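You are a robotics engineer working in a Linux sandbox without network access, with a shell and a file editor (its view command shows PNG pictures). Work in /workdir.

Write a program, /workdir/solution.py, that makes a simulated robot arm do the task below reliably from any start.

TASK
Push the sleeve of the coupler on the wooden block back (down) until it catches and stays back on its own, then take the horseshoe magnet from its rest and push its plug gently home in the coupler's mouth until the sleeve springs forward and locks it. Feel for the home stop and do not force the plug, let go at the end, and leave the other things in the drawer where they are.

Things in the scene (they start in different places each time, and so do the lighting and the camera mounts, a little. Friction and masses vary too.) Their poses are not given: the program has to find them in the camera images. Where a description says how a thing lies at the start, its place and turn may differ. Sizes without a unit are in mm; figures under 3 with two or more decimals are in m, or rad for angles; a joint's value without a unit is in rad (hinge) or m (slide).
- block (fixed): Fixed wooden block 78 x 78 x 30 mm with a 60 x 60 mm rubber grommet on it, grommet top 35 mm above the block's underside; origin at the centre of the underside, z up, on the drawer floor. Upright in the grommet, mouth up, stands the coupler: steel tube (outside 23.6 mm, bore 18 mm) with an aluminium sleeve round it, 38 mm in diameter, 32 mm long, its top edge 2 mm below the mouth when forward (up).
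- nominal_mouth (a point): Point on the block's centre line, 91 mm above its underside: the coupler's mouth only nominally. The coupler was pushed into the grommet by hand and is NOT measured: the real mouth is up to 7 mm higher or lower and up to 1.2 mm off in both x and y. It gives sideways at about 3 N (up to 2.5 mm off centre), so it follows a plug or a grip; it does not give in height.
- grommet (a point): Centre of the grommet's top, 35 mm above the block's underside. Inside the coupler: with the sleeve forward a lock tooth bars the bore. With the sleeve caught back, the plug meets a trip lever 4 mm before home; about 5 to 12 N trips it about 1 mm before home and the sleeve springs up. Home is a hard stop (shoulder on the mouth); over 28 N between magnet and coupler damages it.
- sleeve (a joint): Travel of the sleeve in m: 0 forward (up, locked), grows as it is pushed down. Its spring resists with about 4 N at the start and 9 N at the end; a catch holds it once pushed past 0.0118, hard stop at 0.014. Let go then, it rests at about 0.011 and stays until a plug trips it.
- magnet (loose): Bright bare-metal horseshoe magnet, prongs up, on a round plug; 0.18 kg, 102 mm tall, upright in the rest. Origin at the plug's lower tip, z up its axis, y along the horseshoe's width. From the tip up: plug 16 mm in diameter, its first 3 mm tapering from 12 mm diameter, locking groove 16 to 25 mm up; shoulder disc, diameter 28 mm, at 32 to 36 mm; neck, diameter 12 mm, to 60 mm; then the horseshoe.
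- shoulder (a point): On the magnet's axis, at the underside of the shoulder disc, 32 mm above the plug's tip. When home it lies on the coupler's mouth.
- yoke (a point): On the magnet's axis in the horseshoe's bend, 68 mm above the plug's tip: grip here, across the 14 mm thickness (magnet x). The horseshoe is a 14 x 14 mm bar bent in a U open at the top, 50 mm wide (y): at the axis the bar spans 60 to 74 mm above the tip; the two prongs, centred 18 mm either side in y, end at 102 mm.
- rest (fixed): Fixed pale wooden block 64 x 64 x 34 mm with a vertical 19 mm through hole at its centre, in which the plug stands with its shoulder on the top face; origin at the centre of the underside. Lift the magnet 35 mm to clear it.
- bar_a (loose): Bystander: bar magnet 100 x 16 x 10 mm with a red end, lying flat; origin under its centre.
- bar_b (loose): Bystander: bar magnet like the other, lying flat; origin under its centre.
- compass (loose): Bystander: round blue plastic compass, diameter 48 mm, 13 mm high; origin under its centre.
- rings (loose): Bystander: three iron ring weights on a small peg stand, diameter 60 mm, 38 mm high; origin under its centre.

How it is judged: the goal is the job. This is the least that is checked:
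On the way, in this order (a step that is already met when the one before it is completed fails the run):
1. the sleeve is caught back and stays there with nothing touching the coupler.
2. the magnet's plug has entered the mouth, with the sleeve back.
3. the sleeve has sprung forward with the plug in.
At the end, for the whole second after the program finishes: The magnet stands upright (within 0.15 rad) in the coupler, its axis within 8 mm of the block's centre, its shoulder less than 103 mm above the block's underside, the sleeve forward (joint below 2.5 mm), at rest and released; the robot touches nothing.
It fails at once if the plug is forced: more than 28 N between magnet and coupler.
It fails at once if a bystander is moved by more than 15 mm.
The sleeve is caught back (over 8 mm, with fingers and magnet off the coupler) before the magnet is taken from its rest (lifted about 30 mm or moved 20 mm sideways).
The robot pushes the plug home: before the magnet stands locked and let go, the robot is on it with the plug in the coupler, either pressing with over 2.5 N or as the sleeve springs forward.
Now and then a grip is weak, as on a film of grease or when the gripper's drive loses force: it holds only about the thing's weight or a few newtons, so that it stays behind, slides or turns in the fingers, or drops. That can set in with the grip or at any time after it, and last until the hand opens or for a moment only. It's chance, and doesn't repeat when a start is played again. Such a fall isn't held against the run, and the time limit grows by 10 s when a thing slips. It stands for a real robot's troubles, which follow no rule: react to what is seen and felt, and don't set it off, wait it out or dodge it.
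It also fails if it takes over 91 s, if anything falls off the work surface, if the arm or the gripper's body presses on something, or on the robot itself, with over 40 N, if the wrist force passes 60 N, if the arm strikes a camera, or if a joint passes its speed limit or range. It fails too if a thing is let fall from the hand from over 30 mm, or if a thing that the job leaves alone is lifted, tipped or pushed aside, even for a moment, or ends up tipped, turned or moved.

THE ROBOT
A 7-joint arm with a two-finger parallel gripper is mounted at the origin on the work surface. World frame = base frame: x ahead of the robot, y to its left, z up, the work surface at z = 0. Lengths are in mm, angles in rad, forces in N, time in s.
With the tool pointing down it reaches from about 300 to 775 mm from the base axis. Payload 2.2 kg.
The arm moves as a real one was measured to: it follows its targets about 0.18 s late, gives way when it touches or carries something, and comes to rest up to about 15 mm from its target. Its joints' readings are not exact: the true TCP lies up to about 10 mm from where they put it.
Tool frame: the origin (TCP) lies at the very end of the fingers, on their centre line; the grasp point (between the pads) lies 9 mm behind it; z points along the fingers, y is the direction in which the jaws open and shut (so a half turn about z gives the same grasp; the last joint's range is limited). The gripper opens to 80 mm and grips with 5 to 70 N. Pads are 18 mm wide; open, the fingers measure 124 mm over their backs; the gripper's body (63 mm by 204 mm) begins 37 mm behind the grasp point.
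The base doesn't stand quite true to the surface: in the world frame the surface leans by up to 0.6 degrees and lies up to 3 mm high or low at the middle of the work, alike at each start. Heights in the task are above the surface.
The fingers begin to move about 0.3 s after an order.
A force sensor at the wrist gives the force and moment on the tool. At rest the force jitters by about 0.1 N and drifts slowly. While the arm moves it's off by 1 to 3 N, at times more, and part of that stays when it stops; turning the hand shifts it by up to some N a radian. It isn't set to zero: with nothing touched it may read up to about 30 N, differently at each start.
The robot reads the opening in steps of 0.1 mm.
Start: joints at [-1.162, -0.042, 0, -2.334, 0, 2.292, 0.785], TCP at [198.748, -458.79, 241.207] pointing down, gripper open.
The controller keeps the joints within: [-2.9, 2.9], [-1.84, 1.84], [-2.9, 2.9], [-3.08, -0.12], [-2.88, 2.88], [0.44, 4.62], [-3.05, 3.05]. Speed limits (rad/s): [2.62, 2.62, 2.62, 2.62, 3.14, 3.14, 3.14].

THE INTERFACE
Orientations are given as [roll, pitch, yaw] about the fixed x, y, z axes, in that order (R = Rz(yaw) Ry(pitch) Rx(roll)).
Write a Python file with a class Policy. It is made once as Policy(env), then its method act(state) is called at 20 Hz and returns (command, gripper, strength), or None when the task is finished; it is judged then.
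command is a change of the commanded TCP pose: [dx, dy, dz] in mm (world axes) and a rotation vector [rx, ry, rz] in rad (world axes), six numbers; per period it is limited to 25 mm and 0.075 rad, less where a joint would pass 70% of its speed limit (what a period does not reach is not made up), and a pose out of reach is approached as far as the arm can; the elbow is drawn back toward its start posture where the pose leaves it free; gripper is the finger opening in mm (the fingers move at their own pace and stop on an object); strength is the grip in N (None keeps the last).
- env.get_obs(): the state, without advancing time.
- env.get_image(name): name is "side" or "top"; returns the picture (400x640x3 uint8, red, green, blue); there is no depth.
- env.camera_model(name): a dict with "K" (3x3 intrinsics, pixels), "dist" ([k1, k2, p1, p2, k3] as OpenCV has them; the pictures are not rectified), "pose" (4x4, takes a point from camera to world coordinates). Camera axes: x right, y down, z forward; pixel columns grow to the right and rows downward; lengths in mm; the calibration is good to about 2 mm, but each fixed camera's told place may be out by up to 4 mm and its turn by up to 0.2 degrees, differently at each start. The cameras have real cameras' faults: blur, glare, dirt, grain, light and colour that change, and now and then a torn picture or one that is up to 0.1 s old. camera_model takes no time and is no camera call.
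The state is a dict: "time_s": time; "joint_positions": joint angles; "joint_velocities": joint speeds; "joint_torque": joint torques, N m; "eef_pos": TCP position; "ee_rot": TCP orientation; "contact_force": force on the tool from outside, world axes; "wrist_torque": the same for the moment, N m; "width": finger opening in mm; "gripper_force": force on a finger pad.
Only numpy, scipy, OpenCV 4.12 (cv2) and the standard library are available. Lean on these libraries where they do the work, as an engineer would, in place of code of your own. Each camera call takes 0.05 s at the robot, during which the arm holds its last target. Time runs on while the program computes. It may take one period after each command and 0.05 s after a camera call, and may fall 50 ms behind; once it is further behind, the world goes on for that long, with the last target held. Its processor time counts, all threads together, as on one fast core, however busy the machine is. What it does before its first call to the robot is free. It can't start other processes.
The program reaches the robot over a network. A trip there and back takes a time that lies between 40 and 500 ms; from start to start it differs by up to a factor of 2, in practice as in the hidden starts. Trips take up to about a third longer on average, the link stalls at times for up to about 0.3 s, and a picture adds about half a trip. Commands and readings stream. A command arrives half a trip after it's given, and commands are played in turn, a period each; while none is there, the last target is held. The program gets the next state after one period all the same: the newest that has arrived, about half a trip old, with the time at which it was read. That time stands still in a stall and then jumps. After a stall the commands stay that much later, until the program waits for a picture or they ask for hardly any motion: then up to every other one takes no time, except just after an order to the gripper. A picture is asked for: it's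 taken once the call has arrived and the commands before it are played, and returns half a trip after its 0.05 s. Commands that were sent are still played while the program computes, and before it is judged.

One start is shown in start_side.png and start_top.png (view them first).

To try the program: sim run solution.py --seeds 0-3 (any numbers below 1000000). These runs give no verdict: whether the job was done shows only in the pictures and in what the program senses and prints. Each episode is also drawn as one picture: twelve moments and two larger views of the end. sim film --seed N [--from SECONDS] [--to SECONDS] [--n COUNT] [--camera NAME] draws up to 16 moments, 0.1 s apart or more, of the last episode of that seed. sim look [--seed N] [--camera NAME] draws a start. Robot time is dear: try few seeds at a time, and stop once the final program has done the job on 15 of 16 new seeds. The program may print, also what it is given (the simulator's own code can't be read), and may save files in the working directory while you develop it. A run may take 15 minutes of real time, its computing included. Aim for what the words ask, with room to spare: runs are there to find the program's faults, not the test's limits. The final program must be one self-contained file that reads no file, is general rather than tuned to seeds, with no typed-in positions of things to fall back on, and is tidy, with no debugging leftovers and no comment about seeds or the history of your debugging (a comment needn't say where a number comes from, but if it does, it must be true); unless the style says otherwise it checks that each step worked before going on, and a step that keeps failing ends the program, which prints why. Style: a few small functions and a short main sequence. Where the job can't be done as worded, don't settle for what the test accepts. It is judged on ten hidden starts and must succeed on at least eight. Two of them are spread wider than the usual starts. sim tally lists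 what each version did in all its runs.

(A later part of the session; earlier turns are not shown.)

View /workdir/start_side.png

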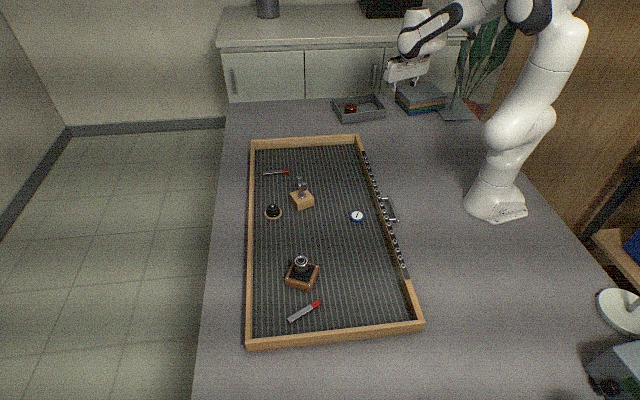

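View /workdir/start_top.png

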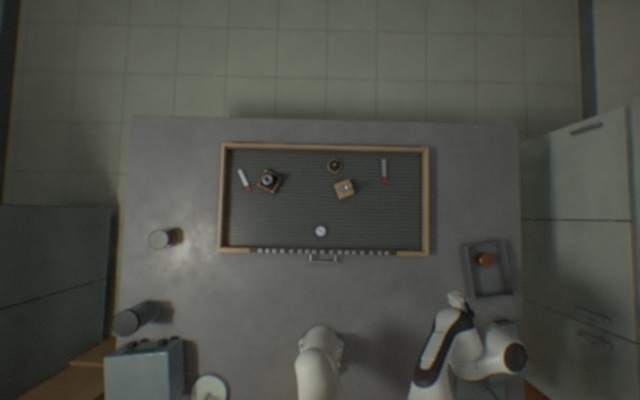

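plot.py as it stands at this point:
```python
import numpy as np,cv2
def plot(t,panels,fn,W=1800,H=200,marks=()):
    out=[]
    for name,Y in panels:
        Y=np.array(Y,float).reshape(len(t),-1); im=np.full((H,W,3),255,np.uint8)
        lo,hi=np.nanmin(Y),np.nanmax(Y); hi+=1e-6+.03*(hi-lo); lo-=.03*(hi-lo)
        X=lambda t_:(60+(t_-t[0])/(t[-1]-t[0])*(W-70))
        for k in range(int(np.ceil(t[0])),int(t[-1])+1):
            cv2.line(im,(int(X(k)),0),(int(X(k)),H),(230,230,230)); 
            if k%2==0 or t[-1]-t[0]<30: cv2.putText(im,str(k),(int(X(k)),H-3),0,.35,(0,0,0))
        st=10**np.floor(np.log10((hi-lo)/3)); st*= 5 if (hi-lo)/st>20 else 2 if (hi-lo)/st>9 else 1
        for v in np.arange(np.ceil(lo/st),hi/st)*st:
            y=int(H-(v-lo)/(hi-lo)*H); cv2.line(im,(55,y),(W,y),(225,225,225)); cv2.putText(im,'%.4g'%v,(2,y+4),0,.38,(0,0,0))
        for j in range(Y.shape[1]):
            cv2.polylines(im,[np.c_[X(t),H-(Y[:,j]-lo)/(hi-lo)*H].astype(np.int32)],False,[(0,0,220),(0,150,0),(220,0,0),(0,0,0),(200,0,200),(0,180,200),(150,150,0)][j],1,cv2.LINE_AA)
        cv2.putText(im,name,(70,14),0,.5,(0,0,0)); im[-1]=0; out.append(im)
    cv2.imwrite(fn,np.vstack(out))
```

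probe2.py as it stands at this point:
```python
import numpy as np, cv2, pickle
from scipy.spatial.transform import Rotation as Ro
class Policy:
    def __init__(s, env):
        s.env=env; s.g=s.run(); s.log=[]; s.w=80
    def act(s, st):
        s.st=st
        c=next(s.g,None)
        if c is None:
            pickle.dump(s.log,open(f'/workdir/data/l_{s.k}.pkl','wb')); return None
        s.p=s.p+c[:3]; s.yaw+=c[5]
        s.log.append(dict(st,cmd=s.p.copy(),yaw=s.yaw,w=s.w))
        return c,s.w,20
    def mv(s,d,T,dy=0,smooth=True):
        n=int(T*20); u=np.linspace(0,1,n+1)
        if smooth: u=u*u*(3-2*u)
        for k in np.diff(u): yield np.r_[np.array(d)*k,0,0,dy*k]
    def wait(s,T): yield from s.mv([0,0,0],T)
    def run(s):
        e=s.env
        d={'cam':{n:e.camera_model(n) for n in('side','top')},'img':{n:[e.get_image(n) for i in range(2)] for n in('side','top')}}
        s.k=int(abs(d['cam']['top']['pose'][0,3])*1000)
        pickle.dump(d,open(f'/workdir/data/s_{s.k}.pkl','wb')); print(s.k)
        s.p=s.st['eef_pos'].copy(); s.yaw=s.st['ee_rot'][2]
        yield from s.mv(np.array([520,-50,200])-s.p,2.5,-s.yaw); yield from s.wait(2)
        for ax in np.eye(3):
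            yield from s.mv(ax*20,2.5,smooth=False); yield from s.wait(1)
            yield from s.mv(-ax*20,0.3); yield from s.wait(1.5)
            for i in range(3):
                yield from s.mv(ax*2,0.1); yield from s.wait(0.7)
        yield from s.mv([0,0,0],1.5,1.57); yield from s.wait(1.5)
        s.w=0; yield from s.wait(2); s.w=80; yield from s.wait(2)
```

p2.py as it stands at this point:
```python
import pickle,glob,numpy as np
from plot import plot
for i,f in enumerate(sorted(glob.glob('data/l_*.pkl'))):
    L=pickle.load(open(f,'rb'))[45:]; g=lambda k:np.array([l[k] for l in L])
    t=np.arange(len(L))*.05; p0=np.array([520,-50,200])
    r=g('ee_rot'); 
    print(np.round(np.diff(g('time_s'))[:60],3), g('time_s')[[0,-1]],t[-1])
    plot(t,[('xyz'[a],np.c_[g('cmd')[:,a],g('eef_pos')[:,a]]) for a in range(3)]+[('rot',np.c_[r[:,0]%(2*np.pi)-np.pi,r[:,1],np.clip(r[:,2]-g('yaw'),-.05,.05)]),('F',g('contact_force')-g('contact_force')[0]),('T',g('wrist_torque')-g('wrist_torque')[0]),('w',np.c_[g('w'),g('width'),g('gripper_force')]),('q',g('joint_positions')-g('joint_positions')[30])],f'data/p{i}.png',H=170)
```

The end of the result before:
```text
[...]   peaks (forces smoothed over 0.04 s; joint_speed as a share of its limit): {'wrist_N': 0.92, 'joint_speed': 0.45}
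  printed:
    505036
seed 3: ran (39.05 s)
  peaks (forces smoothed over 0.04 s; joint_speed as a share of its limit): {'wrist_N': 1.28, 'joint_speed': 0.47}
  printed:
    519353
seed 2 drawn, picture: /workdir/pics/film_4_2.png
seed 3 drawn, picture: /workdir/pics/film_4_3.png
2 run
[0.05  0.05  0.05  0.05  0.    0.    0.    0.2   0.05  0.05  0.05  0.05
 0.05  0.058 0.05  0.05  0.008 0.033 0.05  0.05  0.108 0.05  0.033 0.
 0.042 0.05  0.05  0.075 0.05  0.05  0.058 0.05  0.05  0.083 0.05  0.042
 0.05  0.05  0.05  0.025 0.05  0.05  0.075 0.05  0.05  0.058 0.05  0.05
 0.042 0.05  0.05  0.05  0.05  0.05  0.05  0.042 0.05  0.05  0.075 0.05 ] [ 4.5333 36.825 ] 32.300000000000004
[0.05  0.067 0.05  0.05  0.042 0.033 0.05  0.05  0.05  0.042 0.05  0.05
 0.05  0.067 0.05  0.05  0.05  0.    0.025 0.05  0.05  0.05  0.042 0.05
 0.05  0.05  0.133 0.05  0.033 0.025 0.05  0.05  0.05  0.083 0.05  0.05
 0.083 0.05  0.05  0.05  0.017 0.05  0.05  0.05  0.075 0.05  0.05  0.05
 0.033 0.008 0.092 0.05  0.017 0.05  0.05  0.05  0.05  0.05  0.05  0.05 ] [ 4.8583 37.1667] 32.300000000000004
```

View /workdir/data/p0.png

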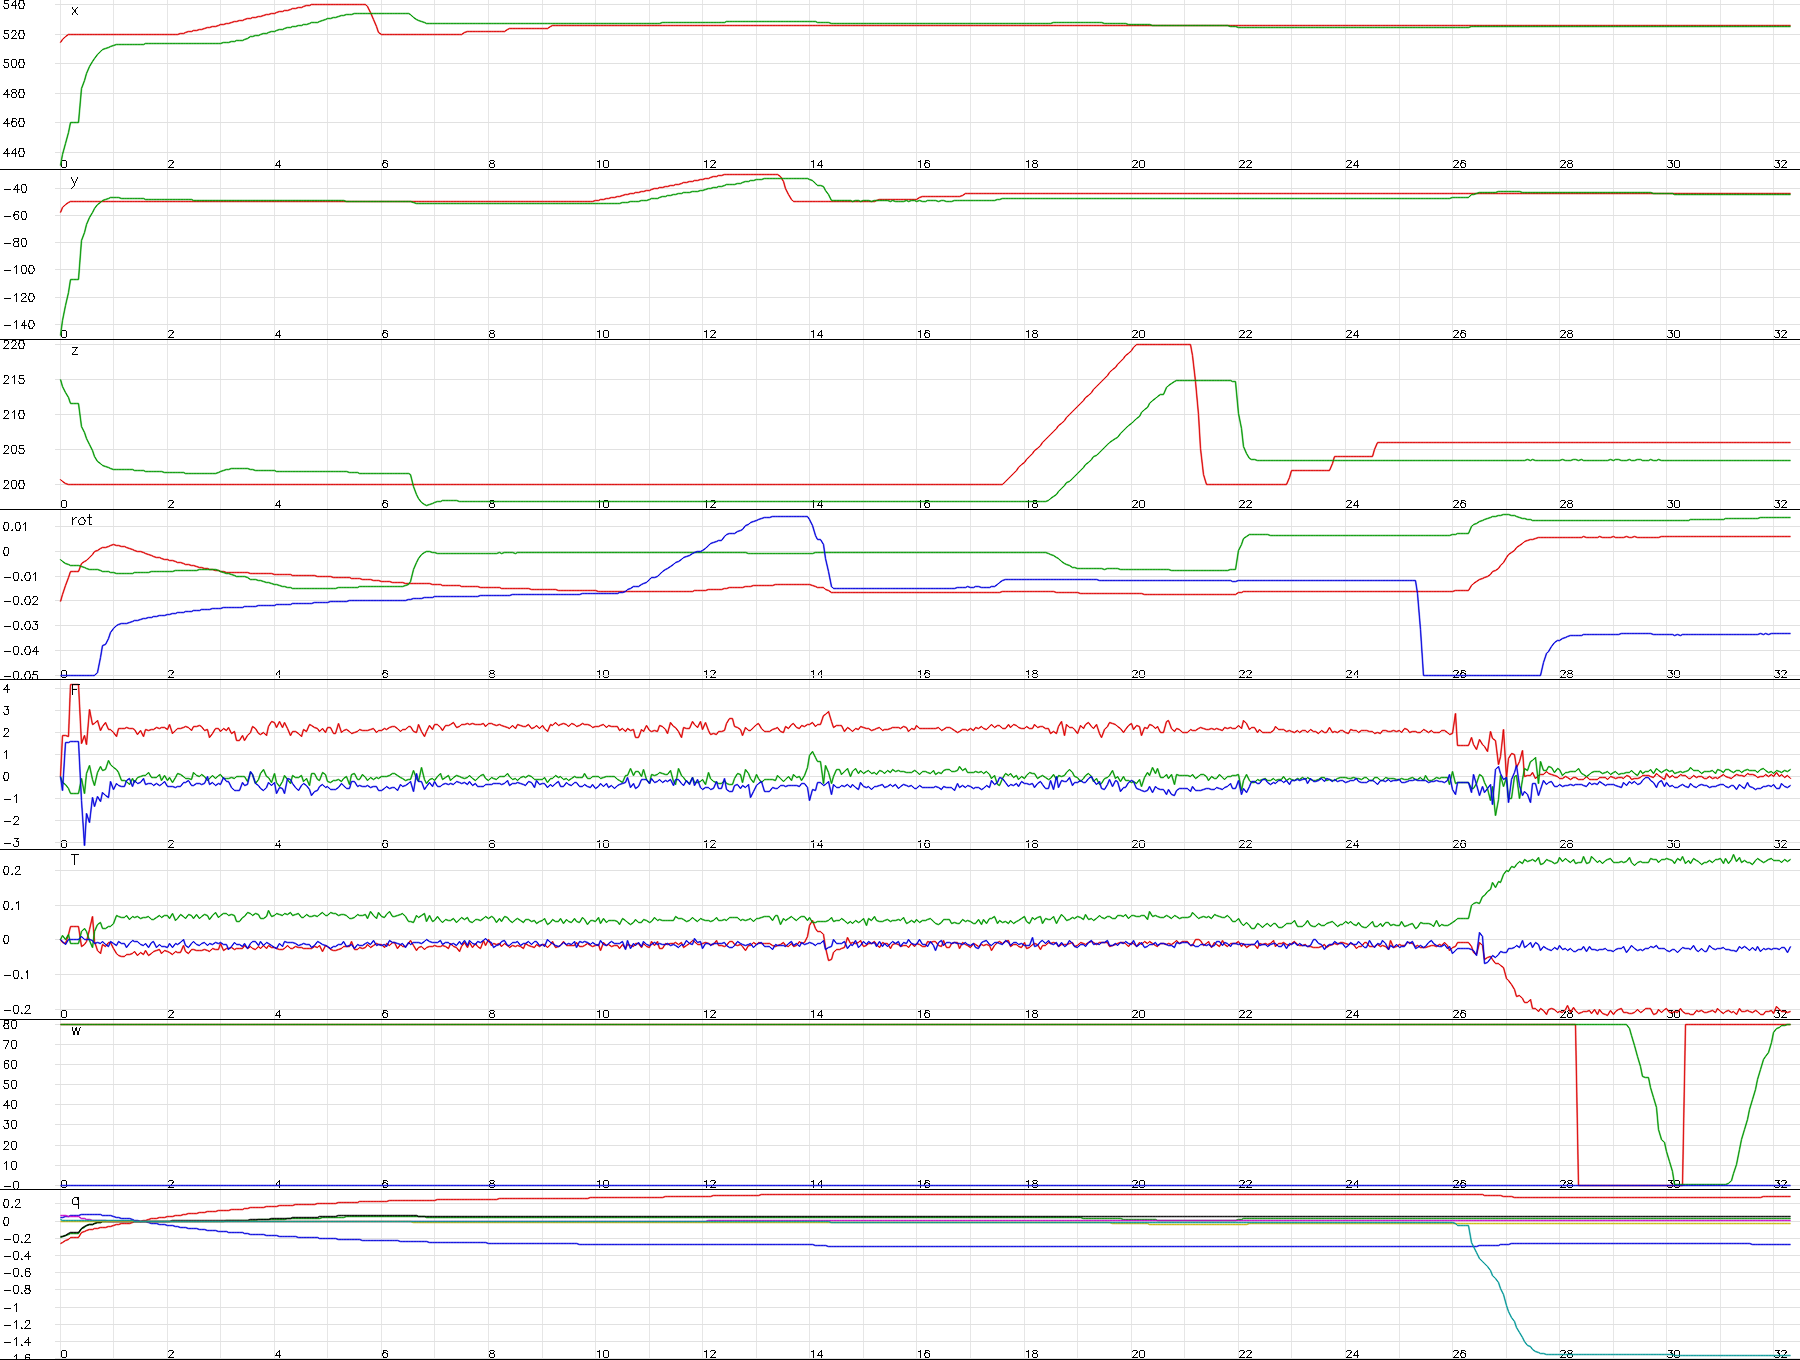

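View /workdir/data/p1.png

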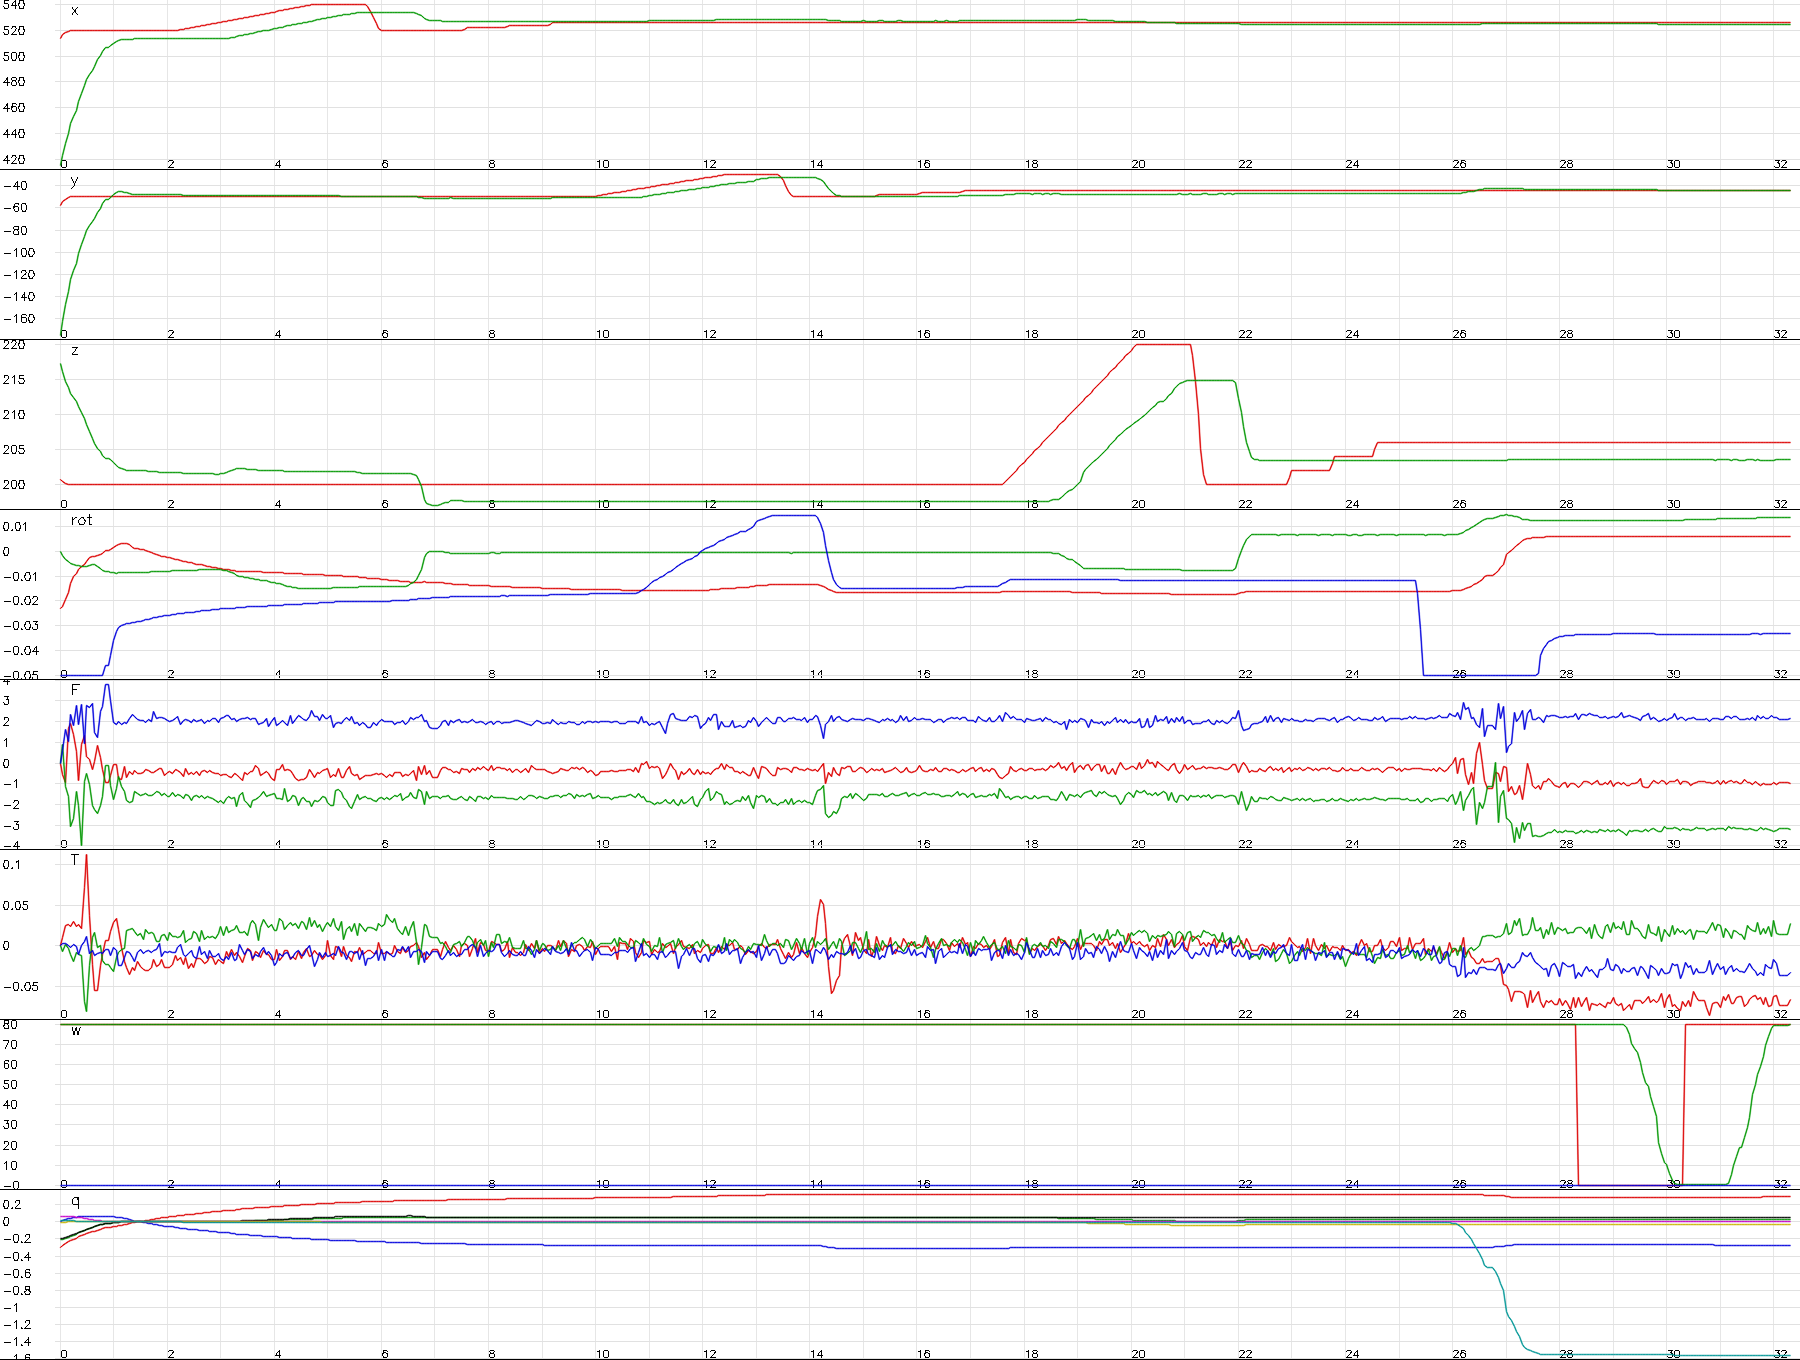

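```bash
cd /workdir; cat > kin.py <<'E'
import numpy as np
from scipy.spatial.transform import Rotation as Ro
DH=[(0,333,0),(0,0,-1),(0,316,1),(82.5,0,1),(-82.5,384,-1),(0,0,1),(88,0,1)]
def fk(q):
    R=np.eye(3);p=np.zeros(3);ax=[];o=[]
    for (a,d,al),t in zip(DH,q):
        p=p+R[:,0]*a; ca,sa=(1,0) if al==0 else (0,al)
        R=R@np.array([[1,0,0],[0,ca,-sa],[0,sa,ca]]); c,s=np.cos(t),np.sin(t)
        R=R@np.array([[c,-s,0],[s,c,0],[0,0,1]]); p=p+R[:,2]*d; ax.append(R[:,2]); o.append(p)
    p=p+R[:,2]*219.4; c=np.sqrt(.5); R=R@np.array([[c,c,0],[-c,c,0],[0,0,1]])
    ax=np.array(ax); return p,R,np.vstack([np.cross(ax,p-np.array(o)).T,ax.T])
E
cat > p3.py <<'E'
import pickle,glob,numpy as np
from plot import plot
from kin import *
np.set_printoptions(precision=4,suppress=True,linewidth=150)
L=pickle.load(open(sorted(glob.glob('data/l_*.pkl'))[0],'rb'))
for l in L[::200]:
    p,R,J=fk(l['joint_positions']); print(p-l['eef_pos'],(Ro.from_matrix(R)*Ro.from_euler('xyz',l['ee_rot']).inv()).as_rotvec())
print(J)
D=[]
for l in L[60:]:
    p,R,J=fk(l['joint_positions'])
    e=np.r_[l['cmd']-l['eef_pos'],(Ro.from_euler('xyz',[np.pi,0,l['yaw']])*Ro.from_euler('xyz',l['ee_rot']).inv()).as_rotvec()]
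    D.append(np.linalg.pinv(J)@e)
D=np.array(D); L=L[60:]; t=np.arange(len(L))*.05; Q=np.array([l['joint_positions'] for l in L]);T=np.array([l['joint_torque'] for l in L])
plot(t,[(f'j{j+1} err, q',np.c_[np.clip(D[:,j],-.04,.04),np.clip(Q[:,j]-Q[250,j],-.05,.05)]) for j in range(7)]+[('tau',np.clip(T-T[200],-4,4))],'data/p0.png',H=170)
E
python3 p3.py
```

View /workdir/data/p0.png

View /workdir/pics/film_4_2.png

```text
[ 0.0001 -0.0003 -0.2   ] [-0.  0.  0.]
[ 0.0001 -0.0029 -0.2   ] [-0.  0.  0.]
[ 0.     -0.0033 -0.2   ] [-0.  0.  0.]
[-0.0013 -0.0024 -0.2   ] [0. 0. 0.]
[[  43.1286 -128.7291   44.4501  434.8635    5.6693  219.5304    0.    ]
 [ 525.1101   15.8723  535.0227  -36.0982   91.729   -12.4786    0.    ]
 [  -0.     -526.4412    2.0542  414.5244   -1.1515   86.7815   -0.    ]
 [   0.        0.1224    0.095    -0.0787    0.698    -0.0617   -0.0063]
 [   0.        0.9925   -0.0117   -0.9969   -0.0521   -0.998    -0.0122]
 [   1.        0.        0.9954   -0.0042   -0.7142    0.0125   -0.9999]]
```

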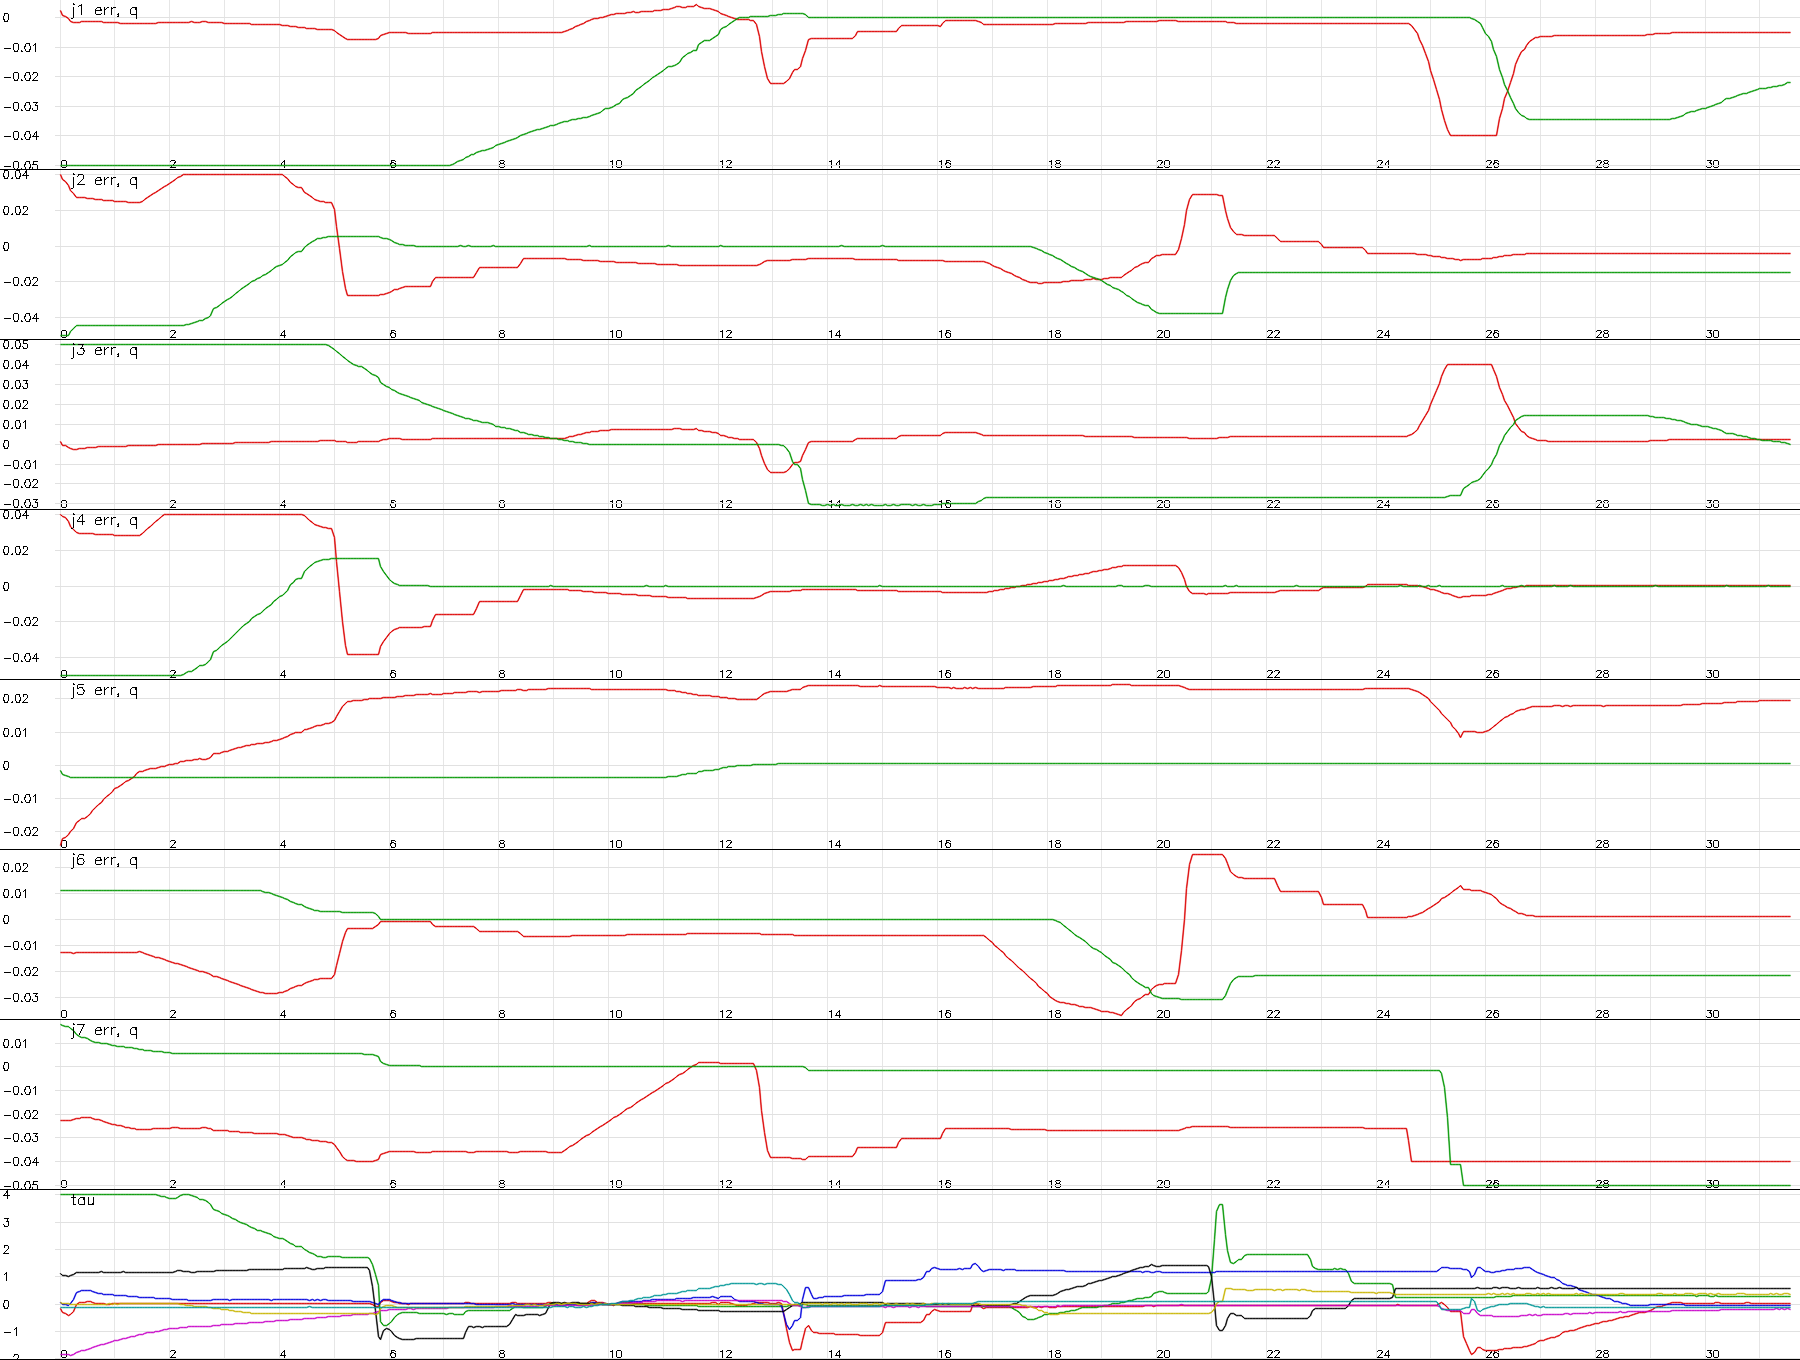

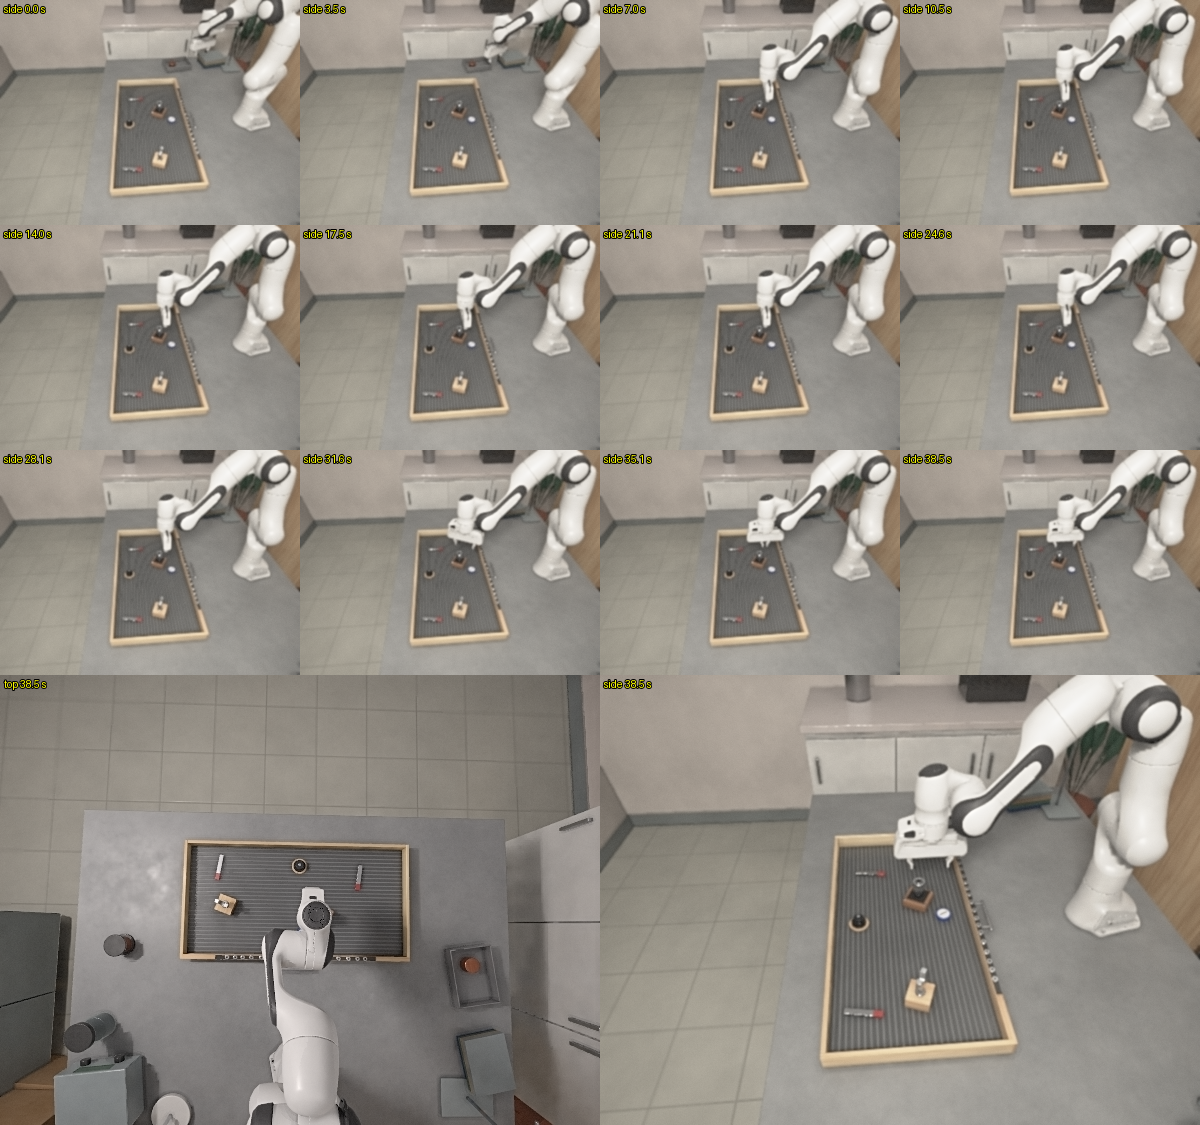

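```bash
cd /workdir; sed -i 's/219.4/219.2/' kin.py; mkdir -p old; mv data/l_* old/; python3 - <<'E'
s=open('probe2.py').read()
s=s.replace("s.w=80\n    def act","s.w=80; s.A=0; s.per=1; s.d=np.zeros(6); s.i=0\n    def act",1)
s=s.replace("        return c,s.w,20","        s.i+=1; d=s.A*np.array([2.5,5,5,.012,0,.02])*(1 if (s.i//s.per)%2 else -1); c=c+d-s.d; s.d=d\n        return c,s.w,20")
s=s[:s.index("        for ax in")]+'''        for s.A,s.per in((1,1),(1.5,1),(1,2)):
            yield from s.wait(1)
            for ax in np.eye(3):
                yield from s.mv(ax*4,0.1); yield from s.wait(1.3)
                yield from s.mv(-ax*4,0.1); yield from s.wait(1.3)
            yield from s.mv([0,0,-20],1.5,smooth=False); yield from s.mv([0,0,20],.5); yield from s.wait(1)
        s.A=0; yield from s.wait(2)
'''
s=s.replace("[520,-50,200]","[520,-50,170]").replace("range(2)]","range(1)]")
open('probe3.py','w').write(s)
E
sim run probe3.py --seeds 4; sed -i 's/\[45:\]/[75:]/' p2.py; python3 p2.py
```

View /workdir/data/p0.png

```text
seed 4: ran (46.86 s)
  peaks (forces smoothed over 0.04 s; joint_speed as a share of its limit): {'wrist_N': 1.57, 'joint_speed': 0.16}
  printed:
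    497671
seed 4 drawn, picture: /workdir/pics/film_5_4.png
1 run
[0.05  0.05  0.05  0.05  0.158 0.05  0.05  0.05  0.05  0.05  0.008 0.05
 0.05  0.05  0.05  0.083 0.05  0.05  0.025 0.033 0.05  0.05  0.05  0.092
 0.05  0.05  0.042 0.    0.    0.025 0.05  0.05  0.05  0.158 0.05  0.05
 0.05  0.05  0.05  0.05  0.05  0.05  0.05  0.075 0.05  0.05  0.05  0.017
 0.    0.05  0.05  0.05  0.05  0.133 0.05  0.025 0.008 0.05  0.05  0.05 ] [ 4.9167 44.8917] 39.900000000000006
```

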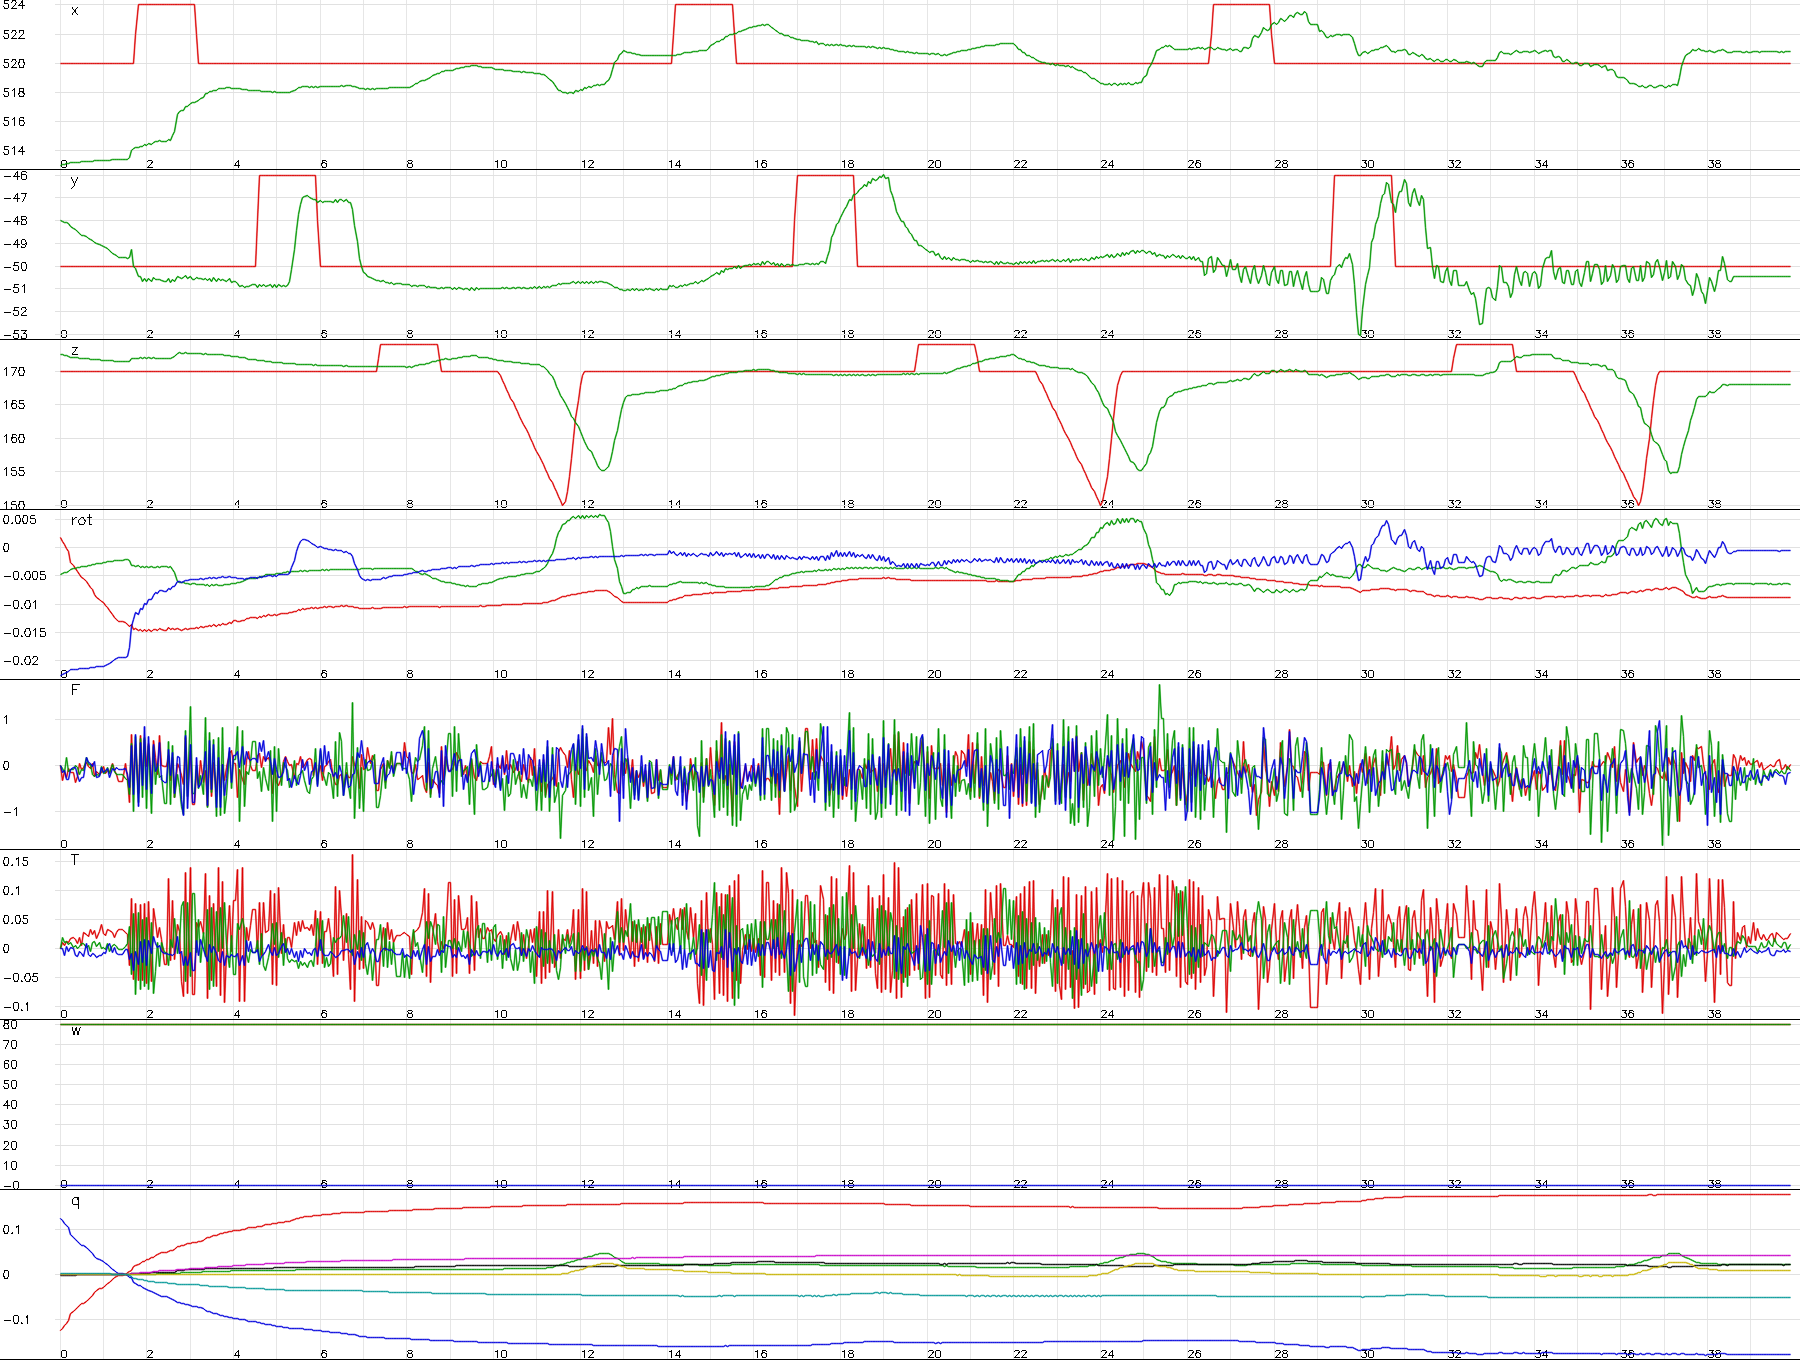

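```bash
cd /workdir; cat > p4.py <<'E'
import pickle,glob,numpy as np
from plot import plot
from kin import *
np.set_printoptions(precision=3,suppress=True,linewidth=150)
L=pickle.load(open(sorted(glob.glob('old/l_*.pkl'))[0],'rb'))
Kq=np.diag([40,30,50,25,35,25,10.]); Kx=np.diag([400,400,400,15,15,15.])
def Kmat(q,back=219.2):
    p,R,J=fk(q); J=J.copy(); Jf=J.copy(); Jf[:3]+=np.cross(J[3:].T,-back*R[:,2]).T; Jf[:3]/=1000
    return Jf.T@Kx@Jf+Kq,J
t0=45
for (a,b),e in (((8.1,8.9),[2,0,0]),((15.6,16.4),[0,2,0]),((23.2,24.0),[0,0,2])):
    A=L[int(t0+a*20)+4];B=L[int(t0+b*20)+4]
    print('obs',B['joint_torque']-A['joint_torque'], B['eef_pos']-A['eef_pos'])
    for back in(219.2,112.2,9):
        K,J=Kmat(A['joint_positions'],back); print(back,K@(np.linalg.pinv(J)@np.r_[e,0,0,0]-(B['joint_positions']-A['joint_positions'])))
L=L[60:]
D=[];d=12
for i,l in enumerate(L):
    c=L[max(i-d,0)]
    K,J=Kmat(l['joint_positions'])
    e=np.r_[c['cmd']-l['eef_pos'],(Ro.from_euler('xyz',[np.pi,0,c['yaw']])*Ro.from_euler('xyz',l['ee_rot']).inv()).as_rotvec()]
    D.append(K@np.linalg.pinv(J)@e)
D=np.array(D); t=np.arange(len(L))*.05; Q=np.array([l['joint_velocities'] for l in L]);T=np.array([l['joint_torque'] for l in L])
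plot(t,[(f'j{j+1} pred tau, 30*qdot, tau',np.clip(np.c_[D[:,j],Q[:,j]*30,T[:,j]-(T[200,j]-D[200,j])*(j in(1,3,4,5))],-2.5,2.5)) for j in range(7)],'data/p0.png',H=190)
E
python3 p4.py
```

View /workdir/data/p0.png

```text
obs [ 0.01   0.128 -0.03   0.438  0.031  0.041  0.008] [ 0.008  0.071 -0.006]
219.2 [-0.222  0.221  0.267  0.354  0.001 -0.047  0.009]
112.2 [-0.208  0.136  0.281  0.439 -0.001  0.038  0.009]
9 [-0.194  0.054  0.296  0.521  0.001  0.12   0.009]
obs [ 0.27  -0.01   0.317 -0.019  0.007 -0.007  0.024] [-0.01  -0.01  -0.004]
219.2 [ 0.51  -0.02   0.497 -0.029 -0.061  0.004  0.039]
112.2 [ 0.51  -0.013  0.506 -0.036 -0.002 -0.002  0.039]
9 [ 0.51  -0.006  0.515 -0.043  0.055 -0.008  0.039]
obs [-0.003 -0.537 -0.002  0.36  -0.004 -0.052  0.   ] [-0.008  0.009 -0.012]
219.2 [-0.002 -0.53  -0.001  0.371  0.006 -0.051 -0.001]
112.2 [-0.002 -0.53  -0.001  0.372  0.004 -0.051 -0.001]
9 [-0.002 -0.53  -0.001  0.372  0.003 -0.051 -0.001]
```

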